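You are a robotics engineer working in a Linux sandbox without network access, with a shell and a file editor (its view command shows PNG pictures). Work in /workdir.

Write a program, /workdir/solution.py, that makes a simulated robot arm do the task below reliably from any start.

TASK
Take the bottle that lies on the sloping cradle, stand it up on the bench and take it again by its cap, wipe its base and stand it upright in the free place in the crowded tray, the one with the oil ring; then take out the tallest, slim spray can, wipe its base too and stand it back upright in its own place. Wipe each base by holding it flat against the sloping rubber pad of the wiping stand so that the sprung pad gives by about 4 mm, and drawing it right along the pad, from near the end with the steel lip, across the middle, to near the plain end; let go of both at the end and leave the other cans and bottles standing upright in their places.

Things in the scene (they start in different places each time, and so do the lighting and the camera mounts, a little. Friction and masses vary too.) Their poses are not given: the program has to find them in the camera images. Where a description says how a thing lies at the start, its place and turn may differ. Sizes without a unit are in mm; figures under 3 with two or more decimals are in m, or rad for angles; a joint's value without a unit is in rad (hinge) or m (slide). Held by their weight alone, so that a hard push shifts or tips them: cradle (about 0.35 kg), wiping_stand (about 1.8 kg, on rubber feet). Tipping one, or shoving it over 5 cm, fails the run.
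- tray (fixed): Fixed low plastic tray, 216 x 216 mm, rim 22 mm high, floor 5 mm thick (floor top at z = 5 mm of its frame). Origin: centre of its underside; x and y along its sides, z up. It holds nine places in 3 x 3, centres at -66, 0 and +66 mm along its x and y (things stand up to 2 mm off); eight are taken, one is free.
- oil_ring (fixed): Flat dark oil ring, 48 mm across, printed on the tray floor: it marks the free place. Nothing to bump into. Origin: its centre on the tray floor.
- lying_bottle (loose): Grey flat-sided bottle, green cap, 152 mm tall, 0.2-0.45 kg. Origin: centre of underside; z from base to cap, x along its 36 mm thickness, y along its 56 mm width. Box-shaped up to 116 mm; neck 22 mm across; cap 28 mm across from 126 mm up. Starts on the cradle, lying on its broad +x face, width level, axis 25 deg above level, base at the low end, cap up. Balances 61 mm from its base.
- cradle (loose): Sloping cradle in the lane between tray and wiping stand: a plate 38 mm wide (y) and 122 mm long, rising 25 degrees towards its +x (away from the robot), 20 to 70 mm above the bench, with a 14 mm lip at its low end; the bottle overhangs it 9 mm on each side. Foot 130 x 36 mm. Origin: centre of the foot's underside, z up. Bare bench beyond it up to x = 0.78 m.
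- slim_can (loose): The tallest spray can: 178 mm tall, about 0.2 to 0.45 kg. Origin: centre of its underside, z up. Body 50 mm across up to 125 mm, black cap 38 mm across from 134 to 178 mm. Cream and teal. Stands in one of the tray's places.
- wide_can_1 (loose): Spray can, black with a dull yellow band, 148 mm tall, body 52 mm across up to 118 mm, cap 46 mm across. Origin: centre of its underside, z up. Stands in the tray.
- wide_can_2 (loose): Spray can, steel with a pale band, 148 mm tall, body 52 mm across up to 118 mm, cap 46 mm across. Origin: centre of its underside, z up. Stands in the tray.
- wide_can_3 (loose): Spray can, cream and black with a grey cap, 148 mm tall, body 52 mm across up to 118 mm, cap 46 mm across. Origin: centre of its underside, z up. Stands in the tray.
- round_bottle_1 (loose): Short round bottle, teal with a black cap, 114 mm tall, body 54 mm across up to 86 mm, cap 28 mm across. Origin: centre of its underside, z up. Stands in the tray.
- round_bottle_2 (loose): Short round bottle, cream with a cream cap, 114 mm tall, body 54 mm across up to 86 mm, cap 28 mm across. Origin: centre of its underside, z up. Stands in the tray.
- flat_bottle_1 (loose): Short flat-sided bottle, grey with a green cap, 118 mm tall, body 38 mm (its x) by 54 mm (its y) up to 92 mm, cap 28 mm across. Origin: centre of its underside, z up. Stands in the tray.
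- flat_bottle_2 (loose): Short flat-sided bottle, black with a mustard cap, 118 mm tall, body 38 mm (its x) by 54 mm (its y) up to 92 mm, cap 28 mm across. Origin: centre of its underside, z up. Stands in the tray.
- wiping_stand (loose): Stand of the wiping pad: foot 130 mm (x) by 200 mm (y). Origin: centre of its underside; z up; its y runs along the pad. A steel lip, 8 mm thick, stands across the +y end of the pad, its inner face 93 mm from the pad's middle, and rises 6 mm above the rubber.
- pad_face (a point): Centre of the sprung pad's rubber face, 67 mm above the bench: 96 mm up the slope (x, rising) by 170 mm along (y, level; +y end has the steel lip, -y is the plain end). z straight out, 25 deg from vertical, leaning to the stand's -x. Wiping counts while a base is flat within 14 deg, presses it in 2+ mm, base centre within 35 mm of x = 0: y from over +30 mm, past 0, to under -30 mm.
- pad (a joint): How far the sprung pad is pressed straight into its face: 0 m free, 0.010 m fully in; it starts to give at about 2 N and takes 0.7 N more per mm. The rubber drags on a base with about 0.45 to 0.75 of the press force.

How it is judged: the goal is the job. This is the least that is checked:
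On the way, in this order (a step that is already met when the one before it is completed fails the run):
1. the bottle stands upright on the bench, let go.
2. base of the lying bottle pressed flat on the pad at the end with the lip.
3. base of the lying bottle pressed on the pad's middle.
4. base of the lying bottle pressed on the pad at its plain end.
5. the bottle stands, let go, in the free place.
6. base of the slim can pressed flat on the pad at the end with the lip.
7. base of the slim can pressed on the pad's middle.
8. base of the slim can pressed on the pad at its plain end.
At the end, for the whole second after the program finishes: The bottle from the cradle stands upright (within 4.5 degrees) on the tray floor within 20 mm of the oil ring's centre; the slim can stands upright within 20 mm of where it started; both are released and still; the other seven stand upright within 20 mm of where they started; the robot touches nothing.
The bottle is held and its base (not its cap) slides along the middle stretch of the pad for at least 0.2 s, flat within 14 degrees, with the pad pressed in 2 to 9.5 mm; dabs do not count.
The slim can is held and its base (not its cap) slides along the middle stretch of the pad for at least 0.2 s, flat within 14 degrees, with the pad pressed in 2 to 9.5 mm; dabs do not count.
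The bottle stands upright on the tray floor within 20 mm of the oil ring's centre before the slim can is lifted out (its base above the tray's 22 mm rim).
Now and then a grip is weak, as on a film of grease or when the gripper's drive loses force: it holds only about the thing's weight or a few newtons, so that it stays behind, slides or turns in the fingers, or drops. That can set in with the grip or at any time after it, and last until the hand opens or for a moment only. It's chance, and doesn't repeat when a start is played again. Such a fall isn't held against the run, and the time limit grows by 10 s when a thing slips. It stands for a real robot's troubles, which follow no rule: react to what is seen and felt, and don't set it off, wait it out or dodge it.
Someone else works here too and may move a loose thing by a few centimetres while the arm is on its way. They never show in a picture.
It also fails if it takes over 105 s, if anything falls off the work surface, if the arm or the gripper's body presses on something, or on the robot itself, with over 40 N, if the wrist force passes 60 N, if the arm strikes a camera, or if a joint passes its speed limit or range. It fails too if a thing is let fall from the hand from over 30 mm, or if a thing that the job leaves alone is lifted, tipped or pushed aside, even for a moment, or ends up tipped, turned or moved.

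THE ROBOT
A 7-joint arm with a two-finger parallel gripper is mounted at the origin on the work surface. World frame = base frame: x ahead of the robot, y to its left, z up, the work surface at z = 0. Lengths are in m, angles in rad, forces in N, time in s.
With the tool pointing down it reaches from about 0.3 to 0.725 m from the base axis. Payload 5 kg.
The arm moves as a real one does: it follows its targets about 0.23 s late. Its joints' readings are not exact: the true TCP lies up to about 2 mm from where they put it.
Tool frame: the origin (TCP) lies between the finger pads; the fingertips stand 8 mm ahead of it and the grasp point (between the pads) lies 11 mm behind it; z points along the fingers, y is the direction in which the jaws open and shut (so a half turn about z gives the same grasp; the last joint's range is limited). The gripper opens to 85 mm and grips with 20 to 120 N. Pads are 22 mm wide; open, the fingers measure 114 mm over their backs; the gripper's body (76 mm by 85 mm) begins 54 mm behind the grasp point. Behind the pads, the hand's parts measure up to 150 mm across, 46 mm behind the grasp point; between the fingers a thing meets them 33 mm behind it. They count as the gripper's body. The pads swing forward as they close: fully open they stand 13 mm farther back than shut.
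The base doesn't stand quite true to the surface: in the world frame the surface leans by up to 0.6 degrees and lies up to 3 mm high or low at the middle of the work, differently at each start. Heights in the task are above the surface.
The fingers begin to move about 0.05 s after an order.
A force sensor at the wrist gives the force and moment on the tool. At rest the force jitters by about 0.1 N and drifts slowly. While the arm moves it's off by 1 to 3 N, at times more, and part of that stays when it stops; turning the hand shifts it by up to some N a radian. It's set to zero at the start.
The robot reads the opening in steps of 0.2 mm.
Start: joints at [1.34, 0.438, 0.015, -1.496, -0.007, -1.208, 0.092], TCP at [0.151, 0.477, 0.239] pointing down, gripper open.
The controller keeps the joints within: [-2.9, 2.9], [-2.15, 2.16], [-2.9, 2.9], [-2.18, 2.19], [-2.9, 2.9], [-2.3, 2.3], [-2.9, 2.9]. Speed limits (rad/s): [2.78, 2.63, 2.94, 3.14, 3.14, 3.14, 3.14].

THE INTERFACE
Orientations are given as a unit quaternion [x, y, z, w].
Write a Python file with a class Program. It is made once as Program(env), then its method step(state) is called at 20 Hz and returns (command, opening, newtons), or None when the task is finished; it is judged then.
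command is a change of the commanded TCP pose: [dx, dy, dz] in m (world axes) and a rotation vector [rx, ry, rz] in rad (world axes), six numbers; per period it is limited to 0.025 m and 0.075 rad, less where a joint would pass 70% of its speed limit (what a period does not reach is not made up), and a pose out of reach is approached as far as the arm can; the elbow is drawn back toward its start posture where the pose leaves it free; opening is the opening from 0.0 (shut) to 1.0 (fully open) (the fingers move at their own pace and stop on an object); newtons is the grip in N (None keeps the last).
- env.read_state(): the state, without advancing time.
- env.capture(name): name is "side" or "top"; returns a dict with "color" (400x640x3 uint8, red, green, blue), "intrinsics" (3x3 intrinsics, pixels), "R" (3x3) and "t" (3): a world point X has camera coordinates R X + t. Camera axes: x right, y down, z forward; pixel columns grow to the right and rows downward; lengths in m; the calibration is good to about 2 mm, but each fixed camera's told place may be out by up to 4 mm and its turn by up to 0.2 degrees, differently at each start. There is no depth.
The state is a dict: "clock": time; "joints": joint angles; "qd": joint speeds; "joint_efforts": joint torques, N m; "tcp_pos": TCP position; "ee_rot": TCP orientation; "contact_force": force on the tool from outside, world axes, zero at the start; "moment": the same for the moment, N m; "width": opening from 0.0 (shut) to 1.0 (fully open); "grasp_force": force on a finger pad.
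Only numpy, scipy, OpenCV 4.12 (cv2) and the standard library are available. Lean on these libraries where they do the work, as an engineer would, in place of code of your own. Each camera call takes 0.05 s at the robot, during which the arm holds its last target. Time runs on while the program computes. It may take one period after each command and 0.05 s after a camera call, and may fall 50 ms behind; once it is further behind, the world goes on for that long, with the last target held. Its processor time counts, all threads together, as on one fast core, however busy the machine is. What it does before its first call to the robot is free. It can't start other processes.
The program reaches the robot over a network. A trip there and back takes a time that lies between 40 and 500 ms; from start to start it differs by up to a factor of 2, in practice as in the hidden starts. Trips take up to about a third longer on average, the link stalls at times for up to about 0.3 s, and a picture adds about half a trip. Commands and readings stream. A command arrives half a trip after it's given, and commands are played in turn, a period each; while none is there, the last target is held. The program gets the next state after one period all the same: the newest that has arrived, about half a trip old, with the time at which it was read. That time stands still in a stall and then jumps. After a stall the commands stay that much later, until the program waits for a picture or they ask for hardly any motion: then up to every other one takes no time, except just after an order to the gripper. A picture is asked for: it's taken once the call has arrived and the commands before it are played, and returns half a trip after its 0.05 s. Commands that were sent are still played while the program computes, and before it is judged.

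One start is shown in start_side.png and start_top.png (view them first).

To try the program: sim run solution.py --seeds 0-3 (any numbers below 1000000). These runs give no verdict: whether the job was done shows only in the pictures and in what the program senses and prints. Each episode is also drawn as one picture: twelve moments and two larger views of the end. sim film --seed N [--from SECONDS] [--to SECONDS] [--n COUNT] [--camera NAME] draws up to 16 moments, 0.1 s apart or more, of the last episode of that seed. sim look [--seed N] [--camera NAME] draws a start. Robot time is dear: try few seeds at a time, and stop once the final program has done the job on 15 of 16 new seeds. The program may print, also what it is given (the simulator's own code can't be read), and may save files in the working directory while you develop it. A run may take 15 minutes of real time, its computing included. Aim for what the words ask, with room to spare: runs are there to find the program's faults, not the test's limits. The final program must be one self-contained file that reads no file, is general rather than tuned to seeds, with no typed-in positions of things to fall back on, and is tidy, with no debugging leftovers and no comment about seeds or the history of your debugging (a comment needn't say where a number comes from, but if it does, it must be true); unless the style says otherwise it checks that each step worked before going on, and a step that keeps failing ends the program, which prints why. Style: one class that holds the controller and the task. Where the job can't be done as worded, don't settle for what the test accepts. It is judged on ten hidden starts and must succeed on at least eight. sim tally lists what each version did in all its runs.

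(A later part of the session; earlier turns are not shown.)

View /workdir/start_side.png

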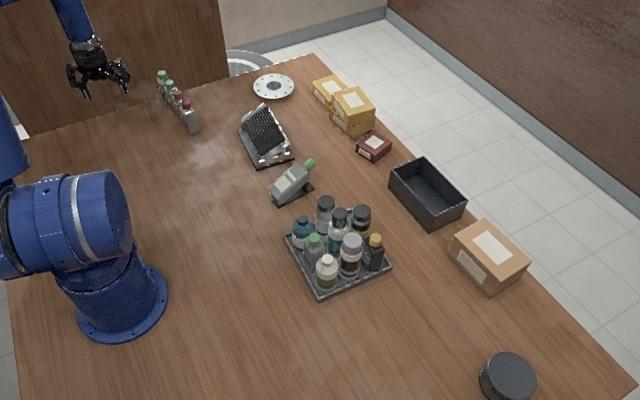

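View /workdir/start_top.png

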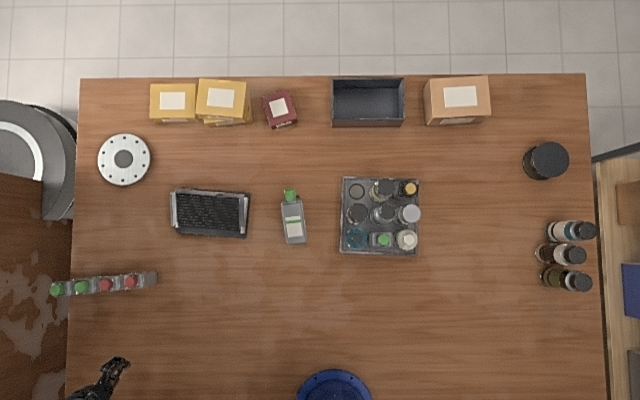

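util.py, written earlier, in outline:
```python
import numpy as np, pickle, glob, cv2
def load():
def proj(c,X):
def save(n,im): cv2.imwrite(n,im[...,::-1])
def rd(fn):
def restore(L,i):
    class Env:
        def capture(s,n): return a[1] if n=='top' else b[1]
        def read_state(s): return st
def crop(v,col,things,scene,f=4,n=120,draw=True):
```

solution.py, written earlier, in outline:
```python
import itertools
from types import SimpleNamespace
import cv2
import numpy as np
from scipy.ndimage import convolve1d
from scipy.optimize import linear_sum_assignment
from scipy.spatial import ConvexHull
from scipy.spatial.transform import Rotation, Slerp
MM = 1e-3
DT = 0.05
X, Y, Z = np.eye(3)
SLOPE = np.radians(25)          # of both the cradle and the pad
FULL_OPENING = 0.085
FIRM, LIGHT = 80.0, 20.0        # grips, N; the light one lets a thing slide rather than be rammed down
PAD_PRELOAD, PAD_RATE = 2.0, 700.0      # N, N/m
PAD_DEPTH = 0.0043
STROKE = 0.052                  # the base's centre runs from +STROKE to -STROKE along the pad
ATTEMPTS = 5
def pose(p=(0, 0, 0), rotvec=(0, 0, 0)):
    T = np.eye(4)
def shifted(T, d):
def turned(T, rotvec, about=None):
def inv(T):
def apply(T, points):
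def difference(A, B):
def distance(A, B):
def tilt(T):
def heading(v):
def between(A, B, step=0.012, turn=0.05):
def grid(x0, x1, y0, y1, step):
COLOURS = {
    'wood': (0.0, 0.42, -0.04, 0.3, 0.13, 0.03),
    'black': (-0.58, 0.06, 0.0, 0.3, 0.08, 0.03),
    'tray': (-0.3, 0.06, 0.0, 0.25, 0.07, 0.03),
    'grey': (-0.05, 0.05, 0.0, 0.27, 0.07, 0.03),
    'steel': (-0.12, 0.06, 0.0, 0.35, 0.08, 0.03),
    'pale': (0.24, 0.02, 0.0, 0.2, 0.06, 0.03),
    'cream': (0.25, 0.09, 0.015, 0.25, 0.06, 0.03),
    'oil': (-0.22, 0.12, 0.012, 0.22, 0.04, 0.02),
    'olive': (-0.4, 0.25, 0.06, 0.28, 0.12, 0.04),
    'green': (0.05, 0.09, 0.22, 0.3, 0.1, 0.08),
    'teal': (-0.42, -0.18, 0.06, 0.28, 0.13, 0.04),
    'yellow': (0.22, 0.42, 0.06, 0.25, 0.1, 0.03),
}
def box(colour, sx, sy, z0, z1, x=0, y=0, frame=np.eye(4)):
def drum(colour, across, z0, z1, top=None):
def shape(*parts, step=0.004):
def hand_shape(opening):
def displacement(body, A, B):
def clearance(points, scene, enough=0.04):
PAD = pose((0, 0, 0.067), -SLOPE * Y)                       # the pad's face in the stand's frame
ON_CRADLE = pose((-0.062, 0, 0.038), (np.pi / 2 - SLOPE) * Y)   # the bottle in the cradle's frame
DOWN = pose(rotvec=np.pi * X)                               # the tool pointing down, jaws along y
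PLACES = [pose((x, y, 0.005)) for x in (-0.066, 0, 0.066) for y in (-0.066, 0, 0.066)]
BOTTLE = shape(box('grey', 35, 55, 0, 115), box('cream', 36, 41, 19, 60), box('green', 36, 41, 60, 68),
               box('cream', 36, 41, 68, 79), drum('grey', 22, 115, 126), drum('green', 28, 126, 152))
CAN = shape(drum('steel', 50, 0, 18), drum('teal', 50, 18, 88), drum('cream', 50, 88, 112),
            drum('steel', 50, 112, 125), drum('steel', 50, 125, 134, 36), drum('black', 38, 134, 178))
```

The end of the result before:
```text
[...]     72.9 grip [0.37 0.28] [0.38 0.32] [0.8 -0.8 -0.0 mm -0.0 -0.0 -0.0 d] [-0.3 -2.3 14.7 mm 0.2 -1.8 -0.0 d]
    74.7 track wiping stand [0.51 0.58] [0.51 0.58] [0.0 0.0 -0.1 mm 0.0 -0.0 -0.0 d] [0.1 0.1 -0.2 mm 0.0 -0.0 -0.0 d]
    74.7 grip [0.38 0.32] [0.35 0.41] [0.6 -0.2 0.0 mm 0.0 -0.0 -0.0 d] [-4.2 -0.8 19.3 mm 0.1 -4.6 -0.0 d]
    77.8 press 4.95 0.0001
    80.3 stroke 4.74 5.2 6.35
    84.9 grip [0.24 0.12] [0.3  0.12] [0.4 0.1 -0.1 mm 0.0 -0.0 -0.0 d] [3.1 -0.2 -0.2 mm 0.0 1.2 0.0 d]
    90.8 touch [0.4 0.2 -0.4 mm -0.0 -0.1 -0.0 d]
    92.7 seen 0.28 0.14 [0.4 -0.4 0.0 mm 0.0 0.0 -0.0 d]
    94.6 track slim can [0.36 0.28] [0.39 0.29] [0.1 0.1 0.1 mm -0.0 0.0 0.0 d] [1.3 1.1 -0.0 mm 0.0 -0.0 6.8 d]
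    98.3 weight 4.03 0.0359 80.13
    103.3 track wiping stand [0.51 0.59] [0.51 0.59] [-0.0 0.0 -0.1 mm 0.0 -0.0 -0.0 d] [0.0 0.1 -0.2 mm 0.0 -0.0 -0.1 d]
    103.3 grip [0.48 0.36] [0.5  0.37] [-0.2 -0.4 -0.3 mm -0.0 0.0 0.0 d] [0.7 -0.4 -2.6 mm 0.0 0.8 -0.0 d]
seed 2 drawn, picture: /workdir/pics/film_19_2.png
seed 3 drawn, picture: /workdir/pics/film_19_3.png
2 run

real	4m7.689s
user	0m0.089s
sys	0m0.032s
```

```bash
cd /workdir; python3 -c "
from util import *
L=rd('20783366');trace(L,12.6,15.5,2);print();trace(L,48.0,51.3,2);print();trace(L,78.8,79.7);print();trace(L,28,33.3,3);print();L=rd('20783473');trace(L,23.5,25.8)
import solution as S
o=[]
for f,i in (('20783366',2),('20783366',3),('20783366',4),('20783366',7),('20783473',4),('20783473',5)):
  p,a,b=restore(rd(f),i);V=p.look();T=p.tool@p.bottle.grip if p.held else p.bottle.pose
  o.append(np.hstack([crop(v,c,[(S.BOTTLE,T)],p.arm()+p.scene(p.bottle),5,96) for v,c in zip(V,(a,b))]))
save('pics/o.png',np.vstack([np.hstack(o[i:i+2]) for i in (0,2,4)]))
"
```

View /workdir/pics/o.png

```text
12.82 [662.2 -39.2 102.3] [-0.2 -0.3 -1.1] F [-1.4 -1.2 -2.5] M [-27.8  82.1  -1.3] w54.8 g85 qd0.00 stand_up/put_on_bench/set_down/move
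12.93 [662.2 -39.2 102.3] [-0.2 -0.3 -7.0] F [-1.4 -1.1 -2.7] M [-27.8  81.5  -1.6] w54.8 g85 qd0.00 stand_up/put_on_bench/set_down/move
13.02 [662.2 -39.2 102.3] [ -0.2  -0.3 -18.3] F [-1.3 -1.2 -2.7] M [-27.6  80.6  -1.3] w54.8 g85 qd0.00 stand_up/put_on_bench/set_down/move
13.12 [662.3 -39.5 101.8] [ -0.3   0.1 -25.6] F [-1.3 -0.9 -2.2] M [-26.8  79.1  -1.2] w54.8 g85 qd0.06 stand_up/put_on_bench/set_down/move
13.22 [662.7 -40.3  98.8] [ -0.7   0.8 -24.1] F [-1.4 -1.2 -2.2] M [-27.0  77.1  -2.7] w54.8 g85 qd0.18 stand_up/put_on_bench/set_down/move
13.32 [662.7 -40.0  92.3] [ -0.7   0.6 -17.5] F [-1.0 -0.7 -2.5] M [-27.7  79.0  -2.8] w54.8 g85 qd0.29 stand_up/put_on_bench/set_down/settle
13.43 [661.8 -38.4  82.7] [ 0.2 -1.0 -7.9] F [-1.5 -1.2 -3.1] M [-28.4  84.0  -0.5] w54.8 g85 qd0.26 stand_up/put_on_bench/set_down/settle
13.53 [661.2 -37.8  76.9] [ 0.8 -1.7 -2.1] F [-1.4 -0.7 -3.3] M [-28.1  85.3   0.3] w54.8 g85 qd0.11 stand_up/put_on_bench/set_down/settle
13.62 [661.4 -38.4  75.4] [ 0.6 -1.1 -0.7] F [-1.4 -1.2 -2.8] M [-28.6  83.5  -0.8] w54.8 g85 qd0.04 stand_up/put_on_bench/set_down/settle
13.72 [662.0 -39.1  75.7] [ 0.0 -0.4 -0.9] F [-1.3 -1.1 -2.8] M [-28.4  80.7  -1.1] w54.8 g85 qd0.02 stand_up/put_on_bench/set_down/mean_force
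13.82 [662.3 -39.3  75.9] [-0.3 -0.2 -1.1] F [-1.2 -1.1 -2.8] M [-27.5  81.7  -1.8] w54.8 g85 qd0.01 stand_up/put_on_bench/set_down/mean_force
13.92 [662.4 -39.4  75.9] [-0.4 -0.0 -1.4] F [-1.2 -0.9 -2.9] M [-27.4  80.6  -1.4] w54.8 g85 qd0.00 stand_up/put_on_bench/set_down/feel
14.03 [662.5 -39.5  75.9] [-0.4  0.0 -1.8] F [-1.3 -0.9 -3.0] M [-27.4  81.5  -1.5] w54.8 g85 qd0.00 stand_up/put_on_bench/set_down/feel
14.12 [662.5 -39.6  75.9] [-0.5  0.1 -2.3] F [-1.3 -1.1 -3.1] M [-27.4  82.0  -1.5] w54.8 g85 qd0.00 stand_up/put_on_bench/set_down/feel
14.22 [662.5 -39.6  75.8] [-0.5  0.1 -2.6] F [-1.3 -0.9 -2.9] M [-27.5  80.5  -1.8] w54.8 g85 qd0.01 stand_up/put_on_bench/set_down/feel
14.32 [662.3 -39.4  75.1] [-0.3 -0.1 -2.3] F [-1.3 -0.7 -3.0] M [-26.8  80.8  -2.0] w54.8 g85 qd0.02 stand_up/put_on_bench/set_down/feel
14.42 [662.2 -39.2  74.5] [-0.2 -0.2 -2.2] F [-1.2 -0.9 -2.9] M [-28.2  81.6  -1.1] w54.8 g85 qd0.02 stand_up/put_on_bench/set_down/feel
14.52 [662.2 -39.2  73.9] [-0.2 -0.2 -2.1] F [-1.1 -1.2 -2.8] M [-28.3  78.4  -3.8] w54.8 g85 qd0.01 stand_up/put_on_bench/set_down/feel
14.62 [661.7 -38.9  73.3] [ 0.3 -0.6 -1.9] F [-1.5 -0.8 -2.1] M [-24.7  72.1  -1.6] w55.6 g19 qd0.01 stand_up/put_on_bench/set_down/feel
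14.72 [661.9 -38.6  73.2] [ 0.1 -0.9 -2.3] F [-1.3 -1.0 -2.6] M [-27.8  79.8  -1.6] w55.4 g25 qd0.01 stand_up/put_on_bench/set_down/feel
14.82 [661.9 -38.8  72.9] [ 0.1 -0.7 -2.4] F [-1.5 -1.1 -2.9] M [-27.6  81.1  -1.9] w55.4 g25 qd0.02 stand_up/put_on_bench/set_down/feel
14.93 [662.0 -38.9  72.4] [ 0.0 -0.6  1.0] F [-3.8 -1.8  8.5] M [ 25.7 -36.2  -0.8] w55.4 g26 qd0.02 stand_up/put_on_bench/set_down
15.02 [662.2 -38.8  72.4] [-0.2 -0.7  1.1] F [-5.8 -3.0 17.1] M [  52.8 -120.4   -6.8] w55.4 g27 qd0.01 stand_up/put_on_bench/set_down/set_fingers
15.12 [662.3 -38.6  72.2] [-0.3 -0.9  1.3] F [-1.7 -1.0 -0.3] M [-18.0  50.6  -2.8] w58.9 g0 qd0.02 stand_up/put_on_bench/set_down/set_fingers
15.22 [662.3 -38.6  72.1] [-0.9 -1.1  1.8] F [-1.4 -1.1 -0.3] M [-16.9  47.9  -2.6] w66.9 g0 qd0.00 stand_up/put_on_bench/set_down/move
15.32 [662.3 -38.6  72.1] [-6.3 -3.0  9.2] F [-1.6 -0.9 -0.2] M [-16.9  49.3  -2.5] w66.9 g0 qd0.00 stand_up/put_on_bench/set_down/move
15.42 [662.3 -38.6  72.1] [-10.8  -4.6  26.1] F [-1.6 -1.0 -0.4] M [-17.3  48.7  -2.3] w66.9 g0 qd0.00 stand_up/put_on_bench/set_down/move

48.08 [605.2 288.1 304.5] [  0.8   0.8 -40.9] F [-1.7 -1.4 -1.8] M [-4.9  6.8 -2.7] w25.1 g79 qd0.19 put_in_tray/set_down/move
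48.17 [606.0 288.9 297.6] [  0.2   0.1 -46.0] F [-1.6 -1.2 -1.8] M [ 0.9 -1.4 -1.9] w25.1 g79 qd0.27 put_in_tray/set_down/move
48.27 [605.4 288.7 286.4] [  1.2   0.4 -46.8] F [-2.1 -1.0 -2.2] M [-1.2  1.7 -2.4] w25.1 g79 qd0.29 put_in_tray/set_down/move
48.38 [605.7 288.8 273.9] [  1.1   0.5 -46.3] F [-1.8 -0.5 -2.0] M [-1.2  0.4 -2.2] w25.1 g79 qd0.30 put_in_tray/set_down/move
48.47 [606.2 289.0 263.3] [  0.9   0.5 -47.6] F [-1.6 -0.4 -2.3] M [-0.4  0.2 -2.6] w25.1 g79 qd0.29 put_in_tray/set_down/move
48.58 [606.5 289.3 250.5] [  0.8   0.3 -46.8] F [-1.4 -1.0 -2.5] M [-0.6  0.1 -1.8] w25.1 g79 qd0.28 put_in_tray/set_down/move
48.67 [606.8 289.5 238.5] [  0.8   0.2 -46.9] F [-2.3  0.1 -2.9] M [ 0.4 -0.1 -2.8] w25.1 g79 qd0.27 put_in_tray/set_down/move
48.77 [607.1 289.7 226.6] [  0.8   0.1 -46.9] F [-2.0 -0.3 -2.8] M [ 0.4  0.0 -2.5] w25.1 g79 qd0.26 put_in_tray/set_down/move
48.88 [607.4 289.9 214.6] [  0.7   0.1 -46.9] F [-1.9 -1.0 -2.6] M [ 0.1 -0.7 -2.9] w25.1 g79 qd0.26 put_in_tray/set_down/move
48.98 [607.7 290.0 202.6] [  0.7   0.1 -46.6] F [-2.1 -0.6 -2.6] M [-0.8 -0.1 -2.3] w25.1 g79 qd0.25 put_in_tray/set_down/move
49.07 [608.0 290.1 191.6] [  0.6   0.0 -42.7] F [-2.5 -0.6 -2.4] M [ 0.2 -0.6 -2.3] w25.1 g79 qd0.24 put_in_tray/set_down/move
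49.17 [608.3 290.3 179.6] [  0.4  -0.1 -31.8] F [-2.0 -0.3 -2.1] M [ 0.8 -2.0 -1.7] w25.1 g79 qd0.23 put_in_tray/set_down/move
49.27 [608.4 290.3 167.8] [  0.2  -0.1 -20.0] F [-1.9 -0.5 -2.4] M [ 0.6 -2.2 -2.6] w25.1 g79 qd0.20 put_in_tray/set_down/settle
49.37 [608.2 290.2 157.9] [  0.4  -0.0 -10.1] F [-1.5 -0.7 -3.0] M [ 0.9 -2.0 -3.1] w25.1 g79 qd0.13 put_in_tray/set_down/settle
49.48 [608.2 290.2 151.7] [ 0.4 -0.0 -4.0] F [-2.0 -1.1 -3.4] M [-0.0 -1.2 -3.0] w25.1 g79 qd0.07 put_in_tray/set_down/settle
49.57 [608.6 290.4 150.0] [ 0.0 -0.3 -2.3] F [-1.4 -0.9 -2.0] M [ 0.4 -1.7 -2.5] w25.1 g79 qd0.04 put_in_tray/set_down/settle
49.67 [609.0 290.6 149.7] [-0.4 -0.5 -1.9] F [-1.7 -0.6 -2.2] M [ 0.6 -1.7 -2.0] w25.1 g79 qd0.02 put_in_tray/set_down/settle
49.77 [609.0 290.6 149.5] [-0.4 -0.5 -1.7] F [-1.7 -0.6 -2.3] M [ 0.7 -2.3 -3.1] w25.1 g79 qd0.02 put_in_tray/set_down/settle
49.87 [608.9 290.5 149.0] [-0.3 -0.4 -1.2] F [-1.7 -0.6 -2.3] M [ 0.0 -2.1 -3.0] w25.1 g79 qd0.02 put_in_tray/set_down/settle
49.98 [608.6 290.4 148.4] [ 0.0 -0.2 -0.6] F [-1.9 -0.8 -2.2] M [ 0.2 -2.7 -2.7] w25.1 g79 qd0.02 put_in_tray/set_down/mean_force
50.07 [608.4 290.3 148.1] [ 0.3 -0.1 -0.3] F [-1.7 -1.0 -2.4] M [ 0.6 -1.0 -2.7] w25.1 g79 qd0.02 put_in_tray/set_down/mean_force
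50.17 [608.1 290.2 147.8] [ 0.5 -0.0 -0.3] F [-1.8 -0.8 -2.4] M [ 0.1 -2.4 -2.0] w25.1 g79 qd0.01 put_in_tray/set_down/feel
50.27 [607.9 290.1 147.7] [ 0.7  0.0 -0.5] F [-1.7 -0.8 -2.3] M [ 1.4 -2.5 -2.7] w25.1 g79 qd0.01 put_in_tray/set_down/feel
50.38 [607.7 290.0 147.5] [ 0.9  0.1 -0.8] F [-1.9 -0.6 -2.1] M [ 0.5 -2.3 -2.1] w25.1 g79 qd0.01 put_in_tray/set_down/feel
50.48 [607.5 289.9 147.2] [ 1.1  0.2 -1.0] F [-1.7 -0.6 -2.3] M [ 1.3 -2.8 -2.7] w25.1 g79 qd0.01 put_in_tray/set_down/feel
50.58 [607.3 289.8 146.9] [ 1.3  0.4 -1.1] F [-1.8 -0.6 -2.1] M [ 1.0 -2.9 -2.9] w25.1 g79 qd0.01 put_in_tray/set_down/feel
50.67 [608.0 289.8 146.9] [0.7 0.4 1.0] F [-2.3 -1.2 -1.7] M [ 3.2 11.4 -1.7] w25.1 g79 qd0.02 put_in_tray/set_down/set_fingers
50.77 [608.4 290.2 146.8] [ 0.2 -0.1  1.0] F [-1.8 -1.5  1.1] M [-16.9   1.2  -1.9] w25.1 g79 qd0.01 put_in_tray/set_down/set_fingers
50.88 [608.6 290.4 146.7] [ 0.1 -0.2  1.1] F [-1.7 -0.8 -0.3] M [-0.4 -0.6 -2.7] w35.9 g0 qd0.01 put_in_tray/set_down/set_fingers
50.98 [609.0 290.8 147.3] [-0.4 -0.6  0.5] F [-1.8 -0.8  0.1] M [ 0.1 -1.4 -2.5] w50.7 g0 qd0.02 put_in_tray/set_down/set_fingers
51.08 [609.4 291.0 147.7] [-0.8 -0.9  1.0] F [-1.8 -0.7 -0.0] M [-0.3 -1.3 -2.0] w55.3 g0 qd0.03 put_in_tray/set_down/move
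51.17 [609.5 291.1 147.9] [-0.9 -0.9 10.8] F [-1.9 -0.7  0.0] M [ 0.2 -1.3 -2.7] w55.3 g0 qd0.01 put_in_tray/set_down/move
51.27 [609.6 291.1 148.1] [-1.0 -1.0 29.8] F [-1.9 -0.7 -0.1] M [-0.8 -1.4 -2.3] w55.3 g0 qd0.01 put_in_tray/set_down/move

78.83 [526.9 168.0 159.6] [-0.1 -0.3 -2.3] F [-2.6  0.2 -2.4] M [-0.3 -2.5 -1.2] w36.1 g80 qd0.01 put_in_tray/set_down/feel
78.88 [526.9 168.0 159.4] [-0.1 -0.3 -2.3] F [-2.5 -0.1 -2.3] M [-0.8 -2.0 -2.2] w36.1 g80 qd0.01 put_in_tray/set_down/feel
78.93 [526.9 168.0 159.2] [-0.1 -0.3 -2.3] F [-2.6 -0.0 -2.2] M [-0.0 -2.5 -2.1] w36.1 g80 qd0.01 put_in_tray/set_down/feel
78.98 [526.9 168.0 158.9] [-0.1 -0.3 -2.3] F [-2.7  0.1 -2.1] M [ 0.2 -2.2 -2.2] w36.1 g80 qd0.01 put_in_tray/set_down/feel
79.03 [526.9 168.0 158.7] [-0.1 -0.3 -2.3] F [-2.5 -0.0 -2.4] M [-0.5 -2.6 -1.9] w36.1 g80 qd0.01 put_in_tray/set_down/feel
79.08 [526.9 167.9 158.5] [-0.2 -0.3  1.0] F [-2.6 -0.4  0.8] M [-7.3 -0.2 -2.5] w36.1 g80 qd0.01 put_in_tray/set_down
79.13 [527.0 167.8 158.4] [-0.3 -0.2  1.1] F [-2.8 -1.1  5.3] M [-14.5  14.1   0.2] w36.1 g81 qd0.01 put_in_tray/set_down/set_fingers
79.18 [527.2 167.7 158.4] [-0.4 -0.1  1.1] F [-3.6 -1.4  6.7] M [-25.9  33.9   0.8] w36.1 g81 qd0.01 put_in_tray/set_down/set_fingers
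79.23 [527.2 167.7 158.4] [-0.5 -0.1  1.1] F [-3.9 -1.6  9.2] M [-38.5  49.0   2.4] w36.1 g81 qd0.00 put_in_tray/set_down/set_fingers
79.28 [527.3 167.8 158.2] [-0.6 -0.2  1.2] F [-2.7  0.2  0.1] M [ 1.1 -3.4 -3.0] w39.6 g0 qd0.02 put_in_tray/set_down/set_fingers
79.33 [527.3 167.8 158.1] [-0.5 -0.1  1.4] F [-2.7  0.1  0.0] M [ 0.2 -0.3 -1.9] w45.5 g0 qd0.00 put_in_tray/set_down/set_fingers
79.38 [527.3 167.7 158.1] [-0.5 -0.1  1.4] F [-2.5 -0.1  0.2] M [-0.1 -1.7 -2.1] w48.1 g0 qd0.00 put_in_tray/set_down/move
79.42 [527.3 167.7 158.1] [-0.5 -0.0  2.2] F [-2.6  0.2 -0.1] M [ 0.0 -2.2 -2.2] w48.1 g0 qd0.00 put_in_tray/set_down/move
79.47 [527.3 167.6 158.1] [-0.5 -0.0  5.5] F [-2.7 -0.1  0.1] M [-2.5 -1.3 -2.4] w48.1 g0 qd0.01 put_in_tray/set_down/move
79.53 [527.3 167.9 158.1] [-0.5 -0.3 12.3] F [-2.7 -0.0  0.2] M [-0.6 -1.7 -2.1] w48.1 g0 qd0.02 put_in_tray/set_down/move
79.58 [527.2 168.4 158.0] [-0.4 -0.8 21.5] F [-2.5  0.1  0.4] M [-0.6 -2.1 -2.7] w48.1 g0 qd0.01 put_in_tray/set_down/move
79.63 [527.2 168.6 158.0] [-0.4 -1.0 31.5] F [-2.7  0.1  0.0] M [ 0.0 -2.3 -2.5] w48.1 g0 qd0.01 put_in_tray/set_down/move
79.67 [527.2 168.7 158.0] [-0.4 -1.1 41.5] F [-2.7  0.1  0.0] M [-0.3 -2.5 -1.8] w48.1 g0 qd0.00 put_in_tray/set_down/move

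28.23 [ 494.3 -163.2  215.9] [ 1.1 -0.8 -3.6] F [-2.2 -0.8 -2.5] M [12.5 52.2 -2.2] w25.1 g79 qd0.00 wipe/stroke/move
28.36 [ 494.0 -163.8  215.9] [  5.0  -0.9 -11.6] F [-2.3 -0.8 -2.3] M [11.5 53.0 -1.2] w25.1 g79 qd0.01 wipe/stroke/move
28.54 [ 494.8 -165.0  214.3] [  7.7  -0.6 -17.6] F [-1.8 -0.4 -2.2] M [13.2 50.5 -1.7] w25.1 g79 qd0.05 wipe/stroke/move
28.68 [ 495.0 -167.2  210.2] [  8.5   1.4 -15.9] F [-1.6 -0.6 -2.5] M [13.7 53.5 -1.6] w25.1 g79 qd0.09 wipe/stroke/move
28.83 [ 498.1 -167.5  203.8] [ 5.4  1.8 -9.4] F [-2.0 -0.7 -2.1] M [12.0 52.3 -2.3] w25.1 g79 qd0.11 wipe/stroke/settle
28.99 [ 501.7 -165.5  196.9] [ 1.8 -0.3 -2.6] F [-1.9 -0.5 -2.3] M [15.0 51.5 -1.0] w25.1 g79 qd0.06 wipe/stroke/settle
29.13 [ 502.7 -165.8  195.2] [ 0.8  0.0 -0.9] F [-2.2 -0.9 -2.5] M [13.3 52.8 -1.6] w25.1 g79 qd0.02 wipe/stroke/mean_force
29.29 [ 503.4 -165.8  195.4] [ 0.1  0.0 -1.1] F [-2.4 -1.0 -2.4] M [12.5 52.4 -2.2] w25.1 g79 qd0.01 wipe/stroke/mean_force
29.44 [ 503.7 -165.4  195.5] [ 0.2 -0.4 -2.2] F [-2.4 -0.8 -2.2] M [13.3 52.1 -2.4] w25.1 g79 qd0.00 wipe/stroke/feel
29.59 [ 503.8 -165.5  195.5] [ 0.9 -0.5 -3.8] F [-2.4 -0.9 -2.1] M [12.4 52.0 -2.8] w25.1 g79 qd0.00 wipe/stroke/feel
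29.73 [ 504.0 -165.6  194.5] [ 1.4 -0.6 -4.5] F [-2.5 -0.7 -2.4] M [12.7 53.0 -1.8] w25.1 g79 qd0.02 wipe/stroke/feel
29.89 [ 504.7 -165.7  192.8] [ 1.6 -0.7 -4.5] F [-3.6 -0.9 -1.0] M [13.2 55.6 -2.5] w25.1 g79 qd0.02 wipe/stroke/feel
30.03 [ 505.4 -165.9  191.5] [ 1.1 -0.5 -3.7] F [-3.9 -0.7 -0.0] M [18.0 58.5 -0.5] w25.1 g79 qd0.02 wipe/stroke/settle
30.19 [ 505.7 -166.0  189.6] [ 0.8 -0.4 -1.7] F [-4.2 -0.5  1.1] M [14.6 47.8  0.2] w25.1 g79 qd0.03 wipe/stroke/settle
30.34 [ 506.1 -166.0  188.5] [ 0.4 -0.4 -0.6] F [-4.0 -0.6  2.3] M [13.9 42.0 -0.6] w25.1 g79 qd0.01 wipe/stroke/settle
30.49 [ 506.2 -166.1  188.3] [ 0.2 -0.3 -0.4] F [-4.3 -0.6  2.1] M [14.1 45.7 -0.1] w25.1 g79 qd0.00 wipe/stroke/mean_force
30.64 [ 506.3 -166.1  188.3] [ 0.2 -0.3 -0.4] F [-4.3 -0.7  2.1] M [10.5 48.9 -2.4] w25.1 g79 qd0.00 wipe/stroke/mean_force
30.79 [ 506.3 -166.1  188.2] [-0.1 -1.5 -0.4] F [-4.3 -0.6  2.1] M [ 8.2 47.7 -3.4] w25.1 g79 qd0.00 wipe
30.94 [ 506.3 -166.1  188.1] [-1.6 -8.4 -0.3] F [-4.2 -0.9  2.4] M [ 4.4 46.7 -6.1] w25.1 g79 qd0.00 wipe
31.09 [ 506.1 -166.6  188.0] [ -3.3 -15.9  -0.2] F [-3.4  2.5  2.6] M [86.7 23.5 32.0] w25.1 g79 qd0.07 wipe
31.23 [ 505.4 -169.9  187.4] [ -4.4 -20.6   0.4] F [-3.2  3.2  2.7] M [105.7  24.7  42.2] w25.1 g79 qd0.16 wipe
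31.38 [ 503.5 -178.0  186.7] [ -4.3 -20.6   1.1] F [-3.7  3.2  3.0] M [103.3  33.9  41.6] w25.1 g79 qd0.20 wipe
31.54 [ 501.5 -187.2  187.0] [ -4.1 -19.4   0.7] F [-2.6 -0.9 -2.8] M [11.7 51.8 -2.6] w25.1 g79 qd0.20 wipe
31.68 [ 500.0 -194.3  187.2] [ -4.4 -20.3   0.5] F [-2.1 -0.9 -2.3] M [12.3 52.6 -2.9] w25.1 g79 qd0.19 wipe
31.84 [ 498.3 -202.3  187.4] [ -4.5 -20.4   0.2] F [-2.2 -0.6 -2.9] M [13.1 51.9 -2.9] w25.1 g79 qd0.19 wipe
31.99 [ 496.6 -210.3  187.9] [ -4.7 -20.5  -0.3] F [-2.1 -0.6 -3.0] M [13.2 52.5 -3.1] w25.1 g79 qd0.19 wipe
32.13 [ 495.1 -217.9  188.6] [ -5.0 -20.9  -1.0] F [-2.4 -0.7 -2.8] M [12.6 52.6 -2.5] w25.1 g79 qd0.19 wipe
32.28 [ 493.5 -226.0  189.6] [ -5.2 -20.9  -2.0] F [-1.9 -0.5 -2.5] M [12.8 52.9 -2.4] w25.1 g79 qd0.18 wipe
32.44 [ 491.7 -234.5  189.8] [ -5.2 -20.4  -2.2] F [-2.4 -0.3 -2.6] M [12.4 52.2 -2.8] w25.1 g79 qd0.18 wipe
32.59 [ 489.5 -242.4  188.5] [ -4.8 -20.5  -0.9] F [-2.4 -0.9 -2.6] M [12.6 53.3 -2.1] w25.1 g79 qd0.18 wipe
32.73 [ 487.9 -249.1  188.1] [ -4.3 -18.6  -0.5] F [-2.4 -0.8 -2.6] M [10.8 52.5 -3.3] w25.1 g79 qd0.12 wipe
32.89 [ 486.5 -255.0  188.2] [ -3.0 -12.9  -0.6] F [-2.6 -0.4 -2.9] M [14.0 52.8 -2.1] w25.1 g79 qd0.14 wipe
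33.03 [ 485.3 -261.6  188.3] [-1.7 -6.3 -0.7] F [-2.4 -0.8 -2.4] M [11.4 51.6 -2.5] w25.1 g79 qd0.14 wipe
33.18 [ 483.9 -266.2  188.0] [-0.4 -1.6 -0.4] F [-2.3 -0.9 -2.7] M [10.2 53.2 -3.9] w25.1 g79 qd0.05 wipe

23.50 [439.4 -99.0 137.0] [ 0.5 -0.3 -4.2] F [ 0.6 -0.7 -0.7] M [-0.5 -0.7 -0.5] w68.1 g0 qd0.10 take_by_cap/take/settle
23.55 [439.5 -99.0 135.6] [ 0.4 -0.3 -2.8] F [ 0.6 -0.3 -0.2] M [-1.2  0.1 -0.1] w68.1 g0 qd0.07 take_by_cap/take/settle
23.60 [439.8 -99.1 134.8] [ 0.2 -0.3 -2.1] F [ 0.4 -0.6 -0.4] M [-0.3 -0.0 -0.4] w68.1 g0 qd0.05 take_by_cap/take/settle
23.65 [440.0 -99.1 134.5] [-0.1 -0.3 -1.7] F [ 0.5 -0.3 -0.1] M [-0.5 -0.0 -0.5] w68.1 g0 qd0.03 take_by_cap/take/settle
23.70 [440.2 -99.1 134.3] [-0.3 -0.3 -1.6] F [ 0.3 -0.4 -0.1] M [-0.5 -0.4 -0.9] w68.1 g0 qd0.02 take_by_cap/take/settle
23.75 [440.3 -99.1 134.2] [-0.4 -0.2 -1.5] F [ 0.3 -0.3 -0.1] M [-0.4 -0.6 -0.1] w68.1 g0 qd0.01 take_by_cap/take/settle
23.80 [440.4 -99.1 134.1] [-0.5 -0.3 -1.4] F [ 0.3 -0.3 -0.1] M [-0.4 -0.4  0.1] w68.1 g0 qd0.01 take_by_cap/take/settle
23.85 [440.4 -99.1 134.0] [-0.4 -0.3 -1.3] F [ 0.2 -0.3 -0.0] M [-0.3 -0.2 -0.7] w68.1 g0 qd0.01 take_by_cap/take/settle
23.90 [440.3 -99.1 133.9] [-0.4 -0.3 -1.1] F [ 0.5 -0.3  0.2] M [-0.5 -0.6 -0.9] w68.1 g0 qd0.01 take_by_cap/take/settle
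23.95 [440.3 -99.1 133.7] [-0.3 -0.3 -1.0] F [ 0.2 -0.3  0.2] M [-0.7 -0.5 -0.6] w68.1 g0 qd0.01 take_by_cap/take/mean_force
24.00 [440.2 -99.1 133.5] [-0.2 -0.3 -0.8] F [ 0.4 -0.3 -0.0] M [-1.1 -1.0 -0.6] w68.1 g0 qd0.01 take_by_cap/take/mean_force
24.05 [440.1 -99.1 133.4] [-0.1 -0.3 -0.7] F [ 0.5 -0.3  0.1] M [-0.4 -0.1  0.2] w68.1 g0 qd0.01 take_by_cap/take/mean_force
24.11 [440.0 -99.0 133.3] [-0.0 -0.3 -0.6] F [ 0.3 -0.4 -0.0] M [ 0.0 -1.5 -0.4] w68.1 g0 qd0.01 take_by_cap/take/mean_force
24.16 [439.9 -99.0 133.2] [ 0.1 -0.4 -0.5] F [ 0.3 -0.5 -0.2] M [-0.5  0.2 -0.2] w68.1 g0 qd0.01 take_by_cap/take/mean_force
24.21 [439.8 -99.0 133.1] [ 0.2 -0.3 -0.4] F [ 0.4 -0.4 -0.0] M [-0.8 -0.2 -0.9] w68.1 g0 qd0.01 take_by_cap/take/set_fingers
24.25 [439.7 -99.0 133.1] [ 0.2 -0.4 -0.4] F [ 0.3 -0.4 -0.0] M [-0.2 -0.5 -0.9] w68.1 g0 qd0.01 take_by_cap/take/set_fingers
24.30 [439.6 -99.0 133.1] [ 0.3 -0.4 -0.4] F [ 0.1 -0.3  0.1] M [-0.5 -0.5  0.0] w68.1 g0 qd0.01 take_by_cap/take/set_fingers
24.35 [439.6 -99.0 133.0] [ 0.4 -0.4 -0.3] F [ 0.4 -0.3 -0.1] M [-1.0 -0.7 -0.8] w68.1 g0 qd0.01 take_by_cap/take/set_fingers
24.40 [439.5 -99.0 133.0] [ 0.4 -0.4 -0.3] F [ 0.2 -0.3 -0.2] M [ 0.0 -1.1  0.2] w65.6 g0 qd0.01 take_by_cap/take/set_fingers
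24.46 [439.4 -99.0 132.9] [ 0.5 -0.4 -0.2] F [ 0.2 -0.2 -0.1] M [-0.2  0.4  0.2] w57.4 g0 qd0.01 take_by_cap/take/set_fingers
24.50 [439.4 -99.0 132.9] [ 0.6 -0.4 -0.2] F [ 0.2 -0.3 -0.0] M [-1.0  0.0 -0.7] w51.3 g0 qd0.01 take_by_cap/take/set_fingers
24.56 [439.3 -99.0 132.9] [ 0.6 -0.4 -0.2] F [ 0.3 -0.3 -0.1] M [-1.3 -0.8 -0.6] w42.5 g0 qd0.01 take_by_cap/take/set_fingers
24.60 [439.2 -99.0 132.8] [ 0.7 -0.4 -0.1] F [ 0.4 -0.4 -0.0] M [-0.9 -0.6 -0.0] w36.2 g0 qd0.01 take_by_cap/take/set_fingers
24.66 [439.2 -98.9 132.8] [ 0.8 -0.4 -0.1] F [-2.7  1.2  4.4] M [-3.7  8.3 -0.1] w27.4 g5 qd0.04 take_by_cap/take/set_fingers
24.71 [439.2 -99.1 133.0] [ 0.7 -0.3 -0.2] F [-3.6  3.6 34.7] M [76.1 81.8 -1.1] w25.6 g77 qd0.01 take_by_cap/take/set_fingers
24.76 [439.1 -99.2 133.0] [ 0.8 -0.2 -0.3] F [-3.2  3.9 31.0] M [82.8 66.7 -1.6] w25.6 g77 qd0.01 take_by_cap/take/set_fingers
24.80 [439.1 -99.2 133.0] [ 0.9 -0.2 -0.3] F [-2.6  3.9 28.5] M [81.0 55.0 -2.0] w25.6 g77 qd0.01 take_by_cap/take/move
24.86 [439.1 -99.2 133.0] [ 0.9 -0.2  0.0] F [-2.1  3.7 25.7] M [73.0 44.4 -3.6] w25.6 g77 qd0.00 take_by_cap/take/move
24.90 [439.0 -99.1 133.0] [ 0.9 -0.2  1.4] F [-1.8  3.0 24.9] M [56.9 34.5 -3.8] w25.6 g77 qd0.02 take_by_cap/take/move
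24.95 [439.0 -99.0 133.0] [ 0.9 -0.4  4.0] F [-1.3  2.2 24.4] M [32.3 19.2 -1.6] w25.6 g77 qd0.01 take_by_cap/take/move
25.00 [439.0 -99.0 133.0] [ 1.0 -0.4  7.6] F [-0.9  2.2 22.2] M [35.5 10.6 -0.6] w25.6 g77 qd0.01 take_by_cap/take/move
25.05 [438.9 -99.0 133.0] [ 1.0 -0.4 11.0] F [-0.3  2.2 20.4] M [31.2 -1.0 -1.0] w25.6 g77 qd0.01 take_by_cap/take/move
25.10 [438.9 -99.0 133.0] [ 1.0 -0.4 13.3] F [ 0.2  1.9 18.9] M [ 26.8 -10.6  -0.7] w25.6 g77 qd0.01 take_by_cap/take/move
25.16 [438.9 -99.0 133.0] [ 1.1 -0.4 14.4] F [ 0.5  1.5 16.7] M [ 20.2 -20.0  -0.4] w25.6 g78 qd0.01 take_by_cap/take/move
25.21 [438.9 -99.0 133.1] [ 1.1 -0.3 14.7] F [ 0.4  1.1 13.4] M [ 19.1 -17.5  -0.4] w25.6 g78 qd0.01 take_by_cap/take/move
25.25 [439.1 -99.0 133.2] [0.0 0.0 0.0] F [-0.3  0.8  0.3] M [22.0 17.8 -0.7] w25.4 g79 qd0.01 take_by_cap/take/move/back_off
25.30 [439.1 -99.0 133.5] [-0.0 -0.0 -0.3] F [ 1.3 -0.4 -3.7] M [  1.1 -16.5  -0.5] w25.4 g79 qd0.12 recover/pause
25.36 [437.6 -98.7 134.6] [ 1.4 -0.3 -1.5] F [ 0.1 -0.5 -4.2] M [-1.2 10.0 -0.1] w25.4 g79 qd0.17 recover/pause
25.40 [437.5 -98.7 136.3] [ 1.6 -0.4 -3.1] F [-0.0 -0.1 -4.1] M [ 0.4  4.6 -0.6] w25.4 g79 qd0.13 recover/pause
25.45 [438.5 -98.8 138.7] [ 0.6 -0.2 -5.6] F [-0.2 -0.1 -2.9] M [ 2.0  5.2 -0.8] w25.4 g79 qd0.07 recover/pause
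25.51 [439.6 -99.0 140.4] [-0.5 -0.0 -7.3] F [ 0.2 -0.4 -3.3] M [ 4.7 -2.8 -0.8] w25.4 g79 qd0.03 recover/pause
25.55 [439.6 -99.0 140.6] [-0.6  0.0 -7.4] F [ 0.5 -0.3 -3.9] M [-0.2 -3.1 -0.4] w25.4 g79 qd0.01 recover/pause
25.61 [440.3 -99.0 140.6] [-1.2 -0.0 -7.4] F [-0.6 -0.4 -4.0] M [-1.1 13.3 -1.0] w25.4 g79 qd0.10 recover/pause
25.66 [441.9 -99.0 140.3] [-2.8  0.0 -7.2] F [ 1.2 -0.4 -3.5] M [  1.4 -11.7   0.4] w25.4 g79 qd0.11 recover/pause
25.71 [442.2 -99.0 139.8] [0.0 0.0 0.0] F [ 0.5 -0.8 -3.7] M [-1.2 -5.2 -0.7] w25.4 g79 qd0.06 recover/back_off
25.75 [441.7 -98.9 139.2] [ 0.4 -0.1  0.6] F [ 0.4 -0.2 -3.6] M [ 0.2 -2.5 -0.2] w25.4 g79 qd0.05 recover/put_on_bench/travel/move
25.80 [441.0 -98.8 138.2] [ 1.1 -0.2  2.8] F [ 0.4 -0.3 -3.4] M [ 0.9  1.4 -0.1] w25.4 g79 qd0.04 recover/put_on_bench/travel/move
```

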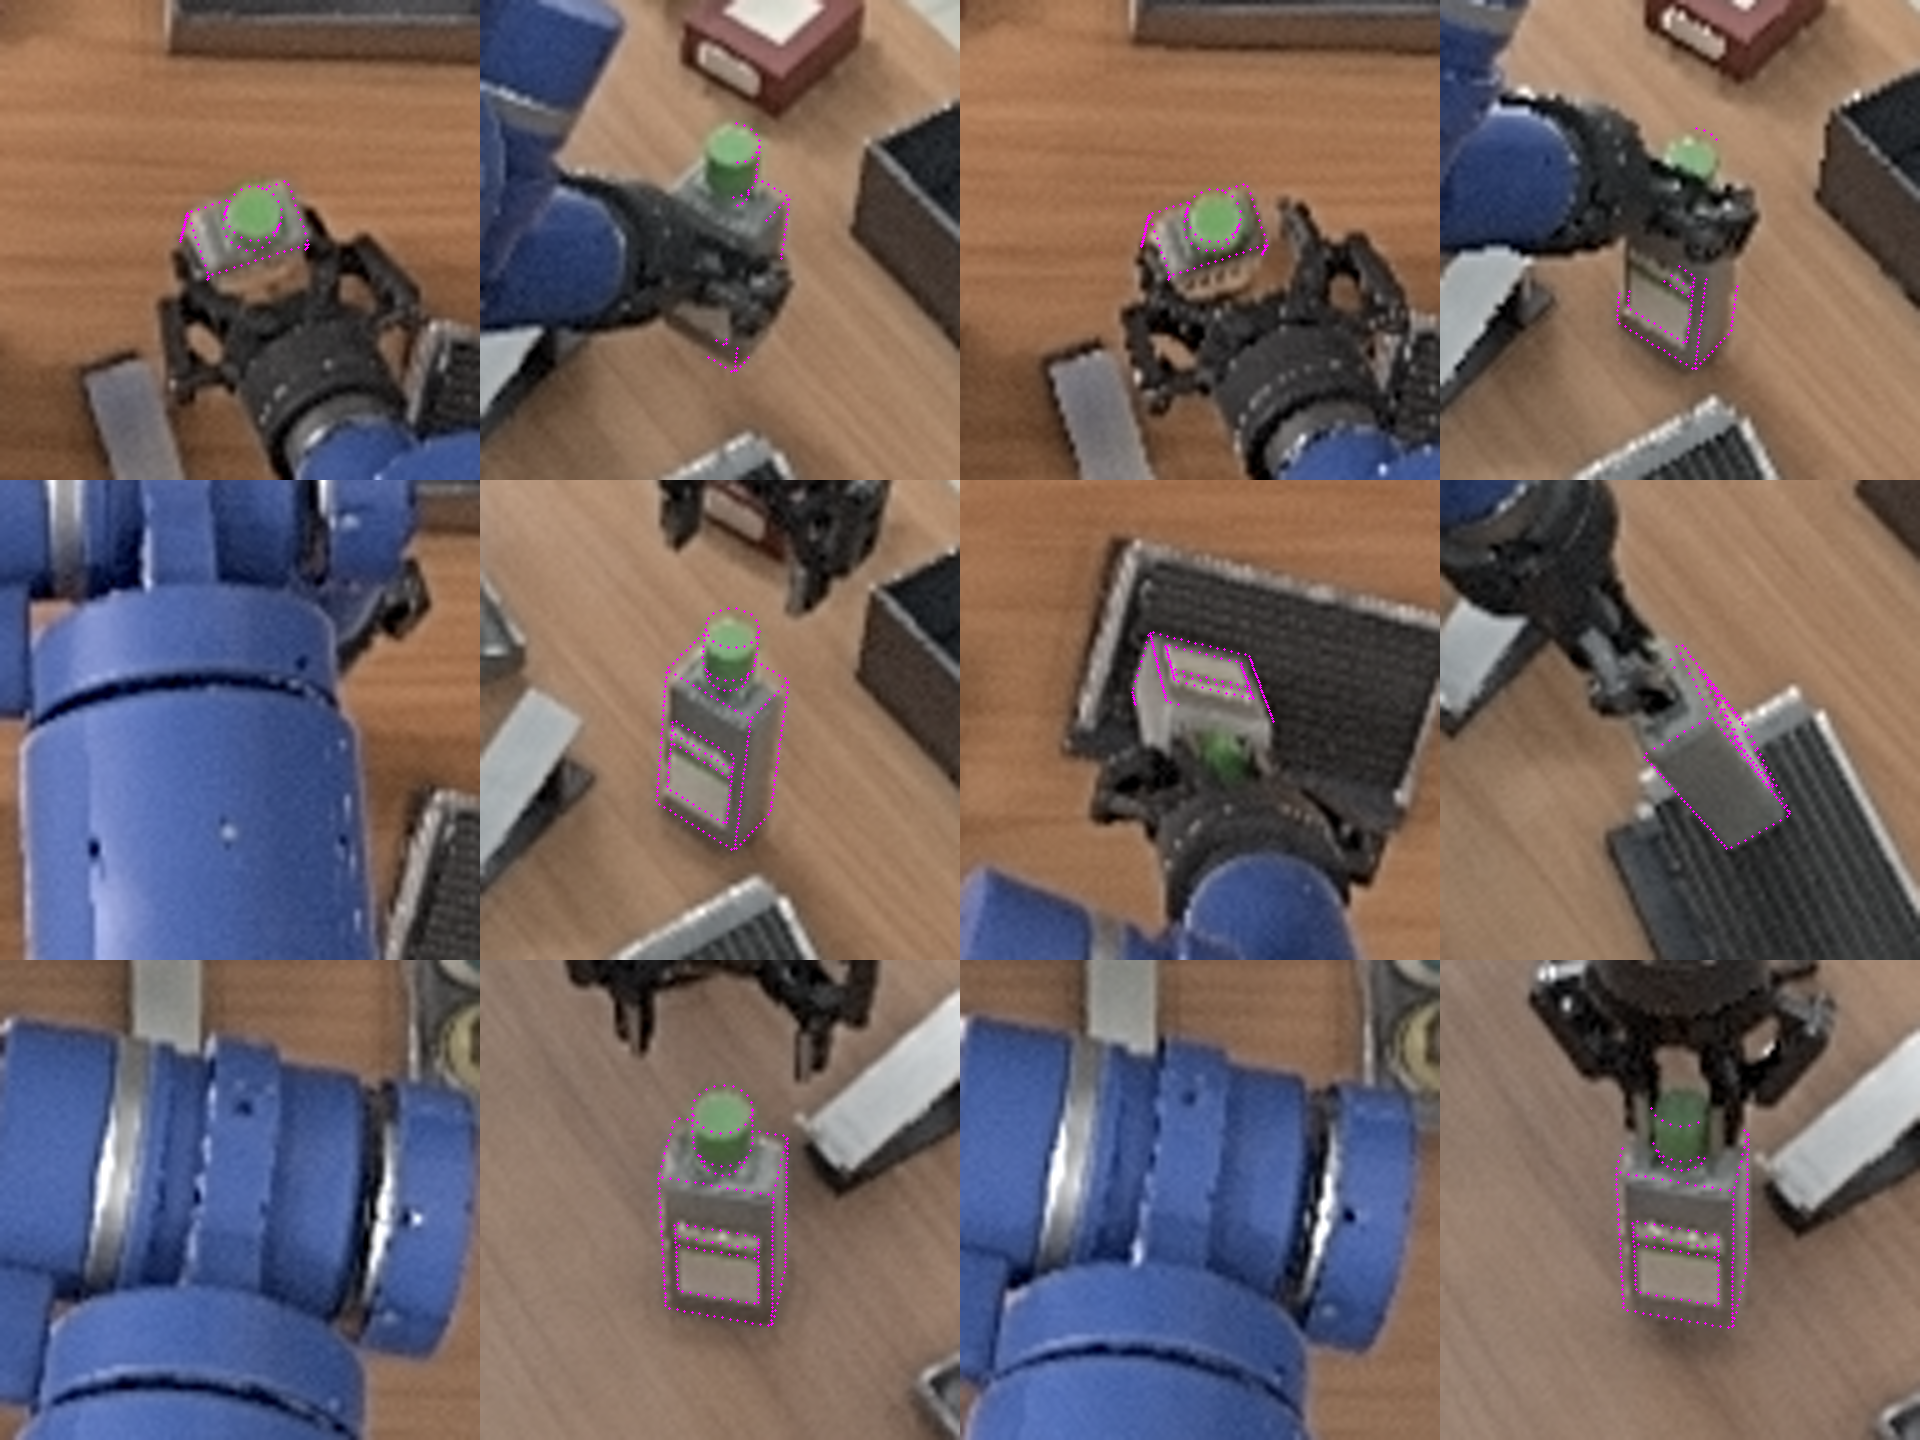

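```bash
cd /workdir; cat >> util.py <<'E'
def times(L,depth=9):
    import itertools
    l=L['log'];o=[]
    for n,g in itertools.groupby(range(len(l)-1),key=lambda i:l[i][3]):
        g=list(g);o.append((n,l[g[-1]+1][0]['clock']-l[g[0]][0]['clock'],len(g)*.05))
    for n,t,k in o: print('%-60s %.2f %.2f'%(n,t,k))
E
python3 -c "
from util import *
L=rd('20783366');times(L)
import solution as S
np.set_printoptions(precision=2,suppress=True)
for f,i in (('20783366',4),('20783366',7),('20783473',4),('20783473',5)):
  p,a,b=restore(rd(f),i);V=p.look();T=p.tool@p.bottle.grip if p.held else p.bottle.pose
  v=V[1];B=S.BOTTLE;P=S.apply(T,B.skin[:,:3]);u=v.eye-T[:3,3];u/=np.linalg.norm(u);k=(B.skin[:,3:6]@T[:3,:3].T@u>.3)&~S.hidden(v.eye,P,p.arm())
  uv=S.project(v,P).round().astype(int);c=v.channels[:,uv[:,1]*640+uv[:,0]].T
  print([ (n,np.median(c[k&(B.skin[:,6]==j)],0)) for j,n in enumerate(S.COLOURS) if (k&(B.skin[:,6]==j)).any()], np.median(v.channels.reshape(3,400,640)[:,uv[0,1]-10:uv[0,1]+10,uv[0,0]-30:uv[0,0]-20],(1,2)))
" 2>&1 | awk '{print}' | head -120
```

```text
stand_up/travel/move                                         3.44 2.70
stand_up/travel/settle                                       1.30 1.30
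stand_up/take/move                                           1.62 1.00
stand_up/take/settle                                         0.50 0.50
stand_up/take/mean_force                                     0.25 0.25
stand_up/take/set_fingers                                    0.50 0.50
stand_up/take/move                                           0.44 0.45
stand_up/take/settle                                         0.35 0.35
stand_up/take/mean_force                                     0.26 0.25
stand_up/put_on_bench/travel/move                            2.83 2.75
stand_up/put_on_bench/travel/settle                          0.69 0.70
stand_up/put_on_bench/set_down/move                          1.07 0.50
stand_up/put_on_bench/set_down/settle                        0.41 0.40
stand_up/put_on_bench/set_down/mean_force                    0.24 0.25
stand_up/put_on_bench/set_down/feel                          1.01 1.00
stand_up/put_on_bench/set_down                               0.04 0.05
stand_up/put_on_bench/set_down/set_fingers                   0.21 0.20
stand_up/put_on_bench/set_down/move                          0.64 0.65
stand_up/put_on_bench/set_down/settle                        0.51 0.50
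take_by_cap/travel/move                                      2.55 1.95
take_by_cap/travel/settle                                    1.05 1.05
take_by_cap/take/move                                        1.68 0.90
take_by_cap/take/settle                                      1.11 1.10
take_by_cap/take/mean_force                                  0.25 0.25
take_by_cap/take/set_fingers                                 0.60 0.60
take_by_cap/take/move                                        0.45 0.45
take_by_cap/take/settle                                      0.39 0.40
take_by_cap/take/mean_force                                  0.25 0.25
wipe/travel/move                                             1.81 1.80
wipe/travel/settle                                           0.65 0.65
wipe/stroke/move                                             1.62 0.65
wipe/stroke/settle                                           0.39 0.40
wipe/stroke/mean_force                                       0.26 0.25
wipe/stroke/feel                                             0.60 0.60
wipe/stroke/settle                                           0.45 0.45
wipe/stroke/mean_force                                       0.25 0.25
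wipe                                                         2.55 2.55
wipe/move                                                    0.50 0.50
wipe/travel/move                                             0.85 0.85
wipe/travel/settle                                           0.50 0.50
wipe/travel/move                                             1.12 0.35
wipe/travel/settle                                           0.40 0.40
wipe/stroke/move                                             1.23 0.65
wipe/stroke/settle                                           0.85 0.85
wipe/stroke/mean_force                                       0.26 0.25
wipe/stroke/feel                                             0.59 0.60
wipe/stroke/settle                                           0.66 0.65
wipe/stroke/mean_force                                       0.24 0.25
wipe                                                         2.50 2.50
wipe/move                                                    0.50 0.50
put_in_tray/travel/move                                      2.89 2.80
put_in_tray/travel/settle                                    0.65 0.65
put_in_tray/set_down/move                                    2.23 1.60
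put_in_tray/set_down/settle                                  0.71 0.70
put_in_tray/set_down/mean_force                              0.25 0.25
put_in_tray/set_down/feel                                    0.44 0.45
put_in_tray/set_down                                         0.06 0.05
put_in_tray/set_down/set_fingers                             0.35 0.35
put_in_tray/set_down/move                                    0.65 0.65
put_in_tray/set_down/settle                                  0.50 0.50
take_by_cap/travel/move                                      1.97 1.35
take_by_cap/travel/settle                                    1.21 1.20
take_by_cap/take/move                                        1.86 1.00
take_by_cap/take/settle                                      0.60 0.60
take_by_cap/take/mean_force                                  0.25 0.25
take_by_cap/take/set_fingers                                 0.45 0.45
take_by_cap/take/move                                        0.45 0.45
take_by_cap/take/settle                                      0.39 0.40
take_by_cap/take/mean_force                                  0.25 0.25
wipe/travel/move                                             2.51 2.50
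wipe/travel/settle                                           0.64 0.65
wipe/stroke/move                                             1.40 0.65
wipe/stroke/settle                                           0.34 0.35
wipe/stroke/mean_force                                       0.25 0.25
wipe/stroke/feel                                             1.16 1.15
wipe/stroke/settle                                           0.59 0.60
wipe/stroke/mean_force                                       0.26 0.25
wipe/stroke/move                                             0.29 0.30
wipe/stroke/settle                                           0.66 0.65
wipe/stroke/mean_force                                       0.24 0.25
wipe                                                         2.51 2.50
wipe/move                                                    0.49 0.50
put_in_tray/travel/move                                      2.06 2.05
put_in_tray/travel/settle                                    0.60 0.60
put_in_tray/set_down/move                                    2.28 1.60
put_in_tray/set_down/settle                                  0.75 0.75
put_in_tray/set_down/mean_force                              0.25 0.25
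put_in_tray/set_down/feel                                    2.20 2.20
put_in_tray/set_down                                         0.05 0.05
put_in_tray/set_down/set_fingers                             0.25 0.25
put_in_tray/set_down/move                                    0.65 0.65
put_in_tray/set_down/settle                                  0.45 0.45
[('grey', array([-0.16,  0.16,  0.  ], dtype=float32)), ('cream', array([0.03, 0.12, 0.02], dtype=float32)), ('green', array([0.08, 0.11, 0.16], dtype=float32))] [-0.24  0.01 -0.01]
[('grey', array([-0.34,  0.05,  0.01], dtype=float32)), ('cream', array([0.11, 0.02, 0.01], dtype=float32))] [-0.11  0.4  -0.02]
[('grey', array([-0.31,  0.12,  0.  ], dtype=float32)), ('cream', array([-0.03,  0.15,  0.01], dtype=float32)), ('green', array([-0.19,  0.1 ,  0.2 ], dtype=float32))] [ 0.    0.27 -0.03]
[('grey', array([-0.32,  0.12, -0.  ], dtype=float32)), ('cream', array([-0.02,  0.15,  0.01], dtype=float32)), ('green', array([-0.34,  0.11,  0.2 ], dtype=float32))] [-0.    0.27 -0.03]
```

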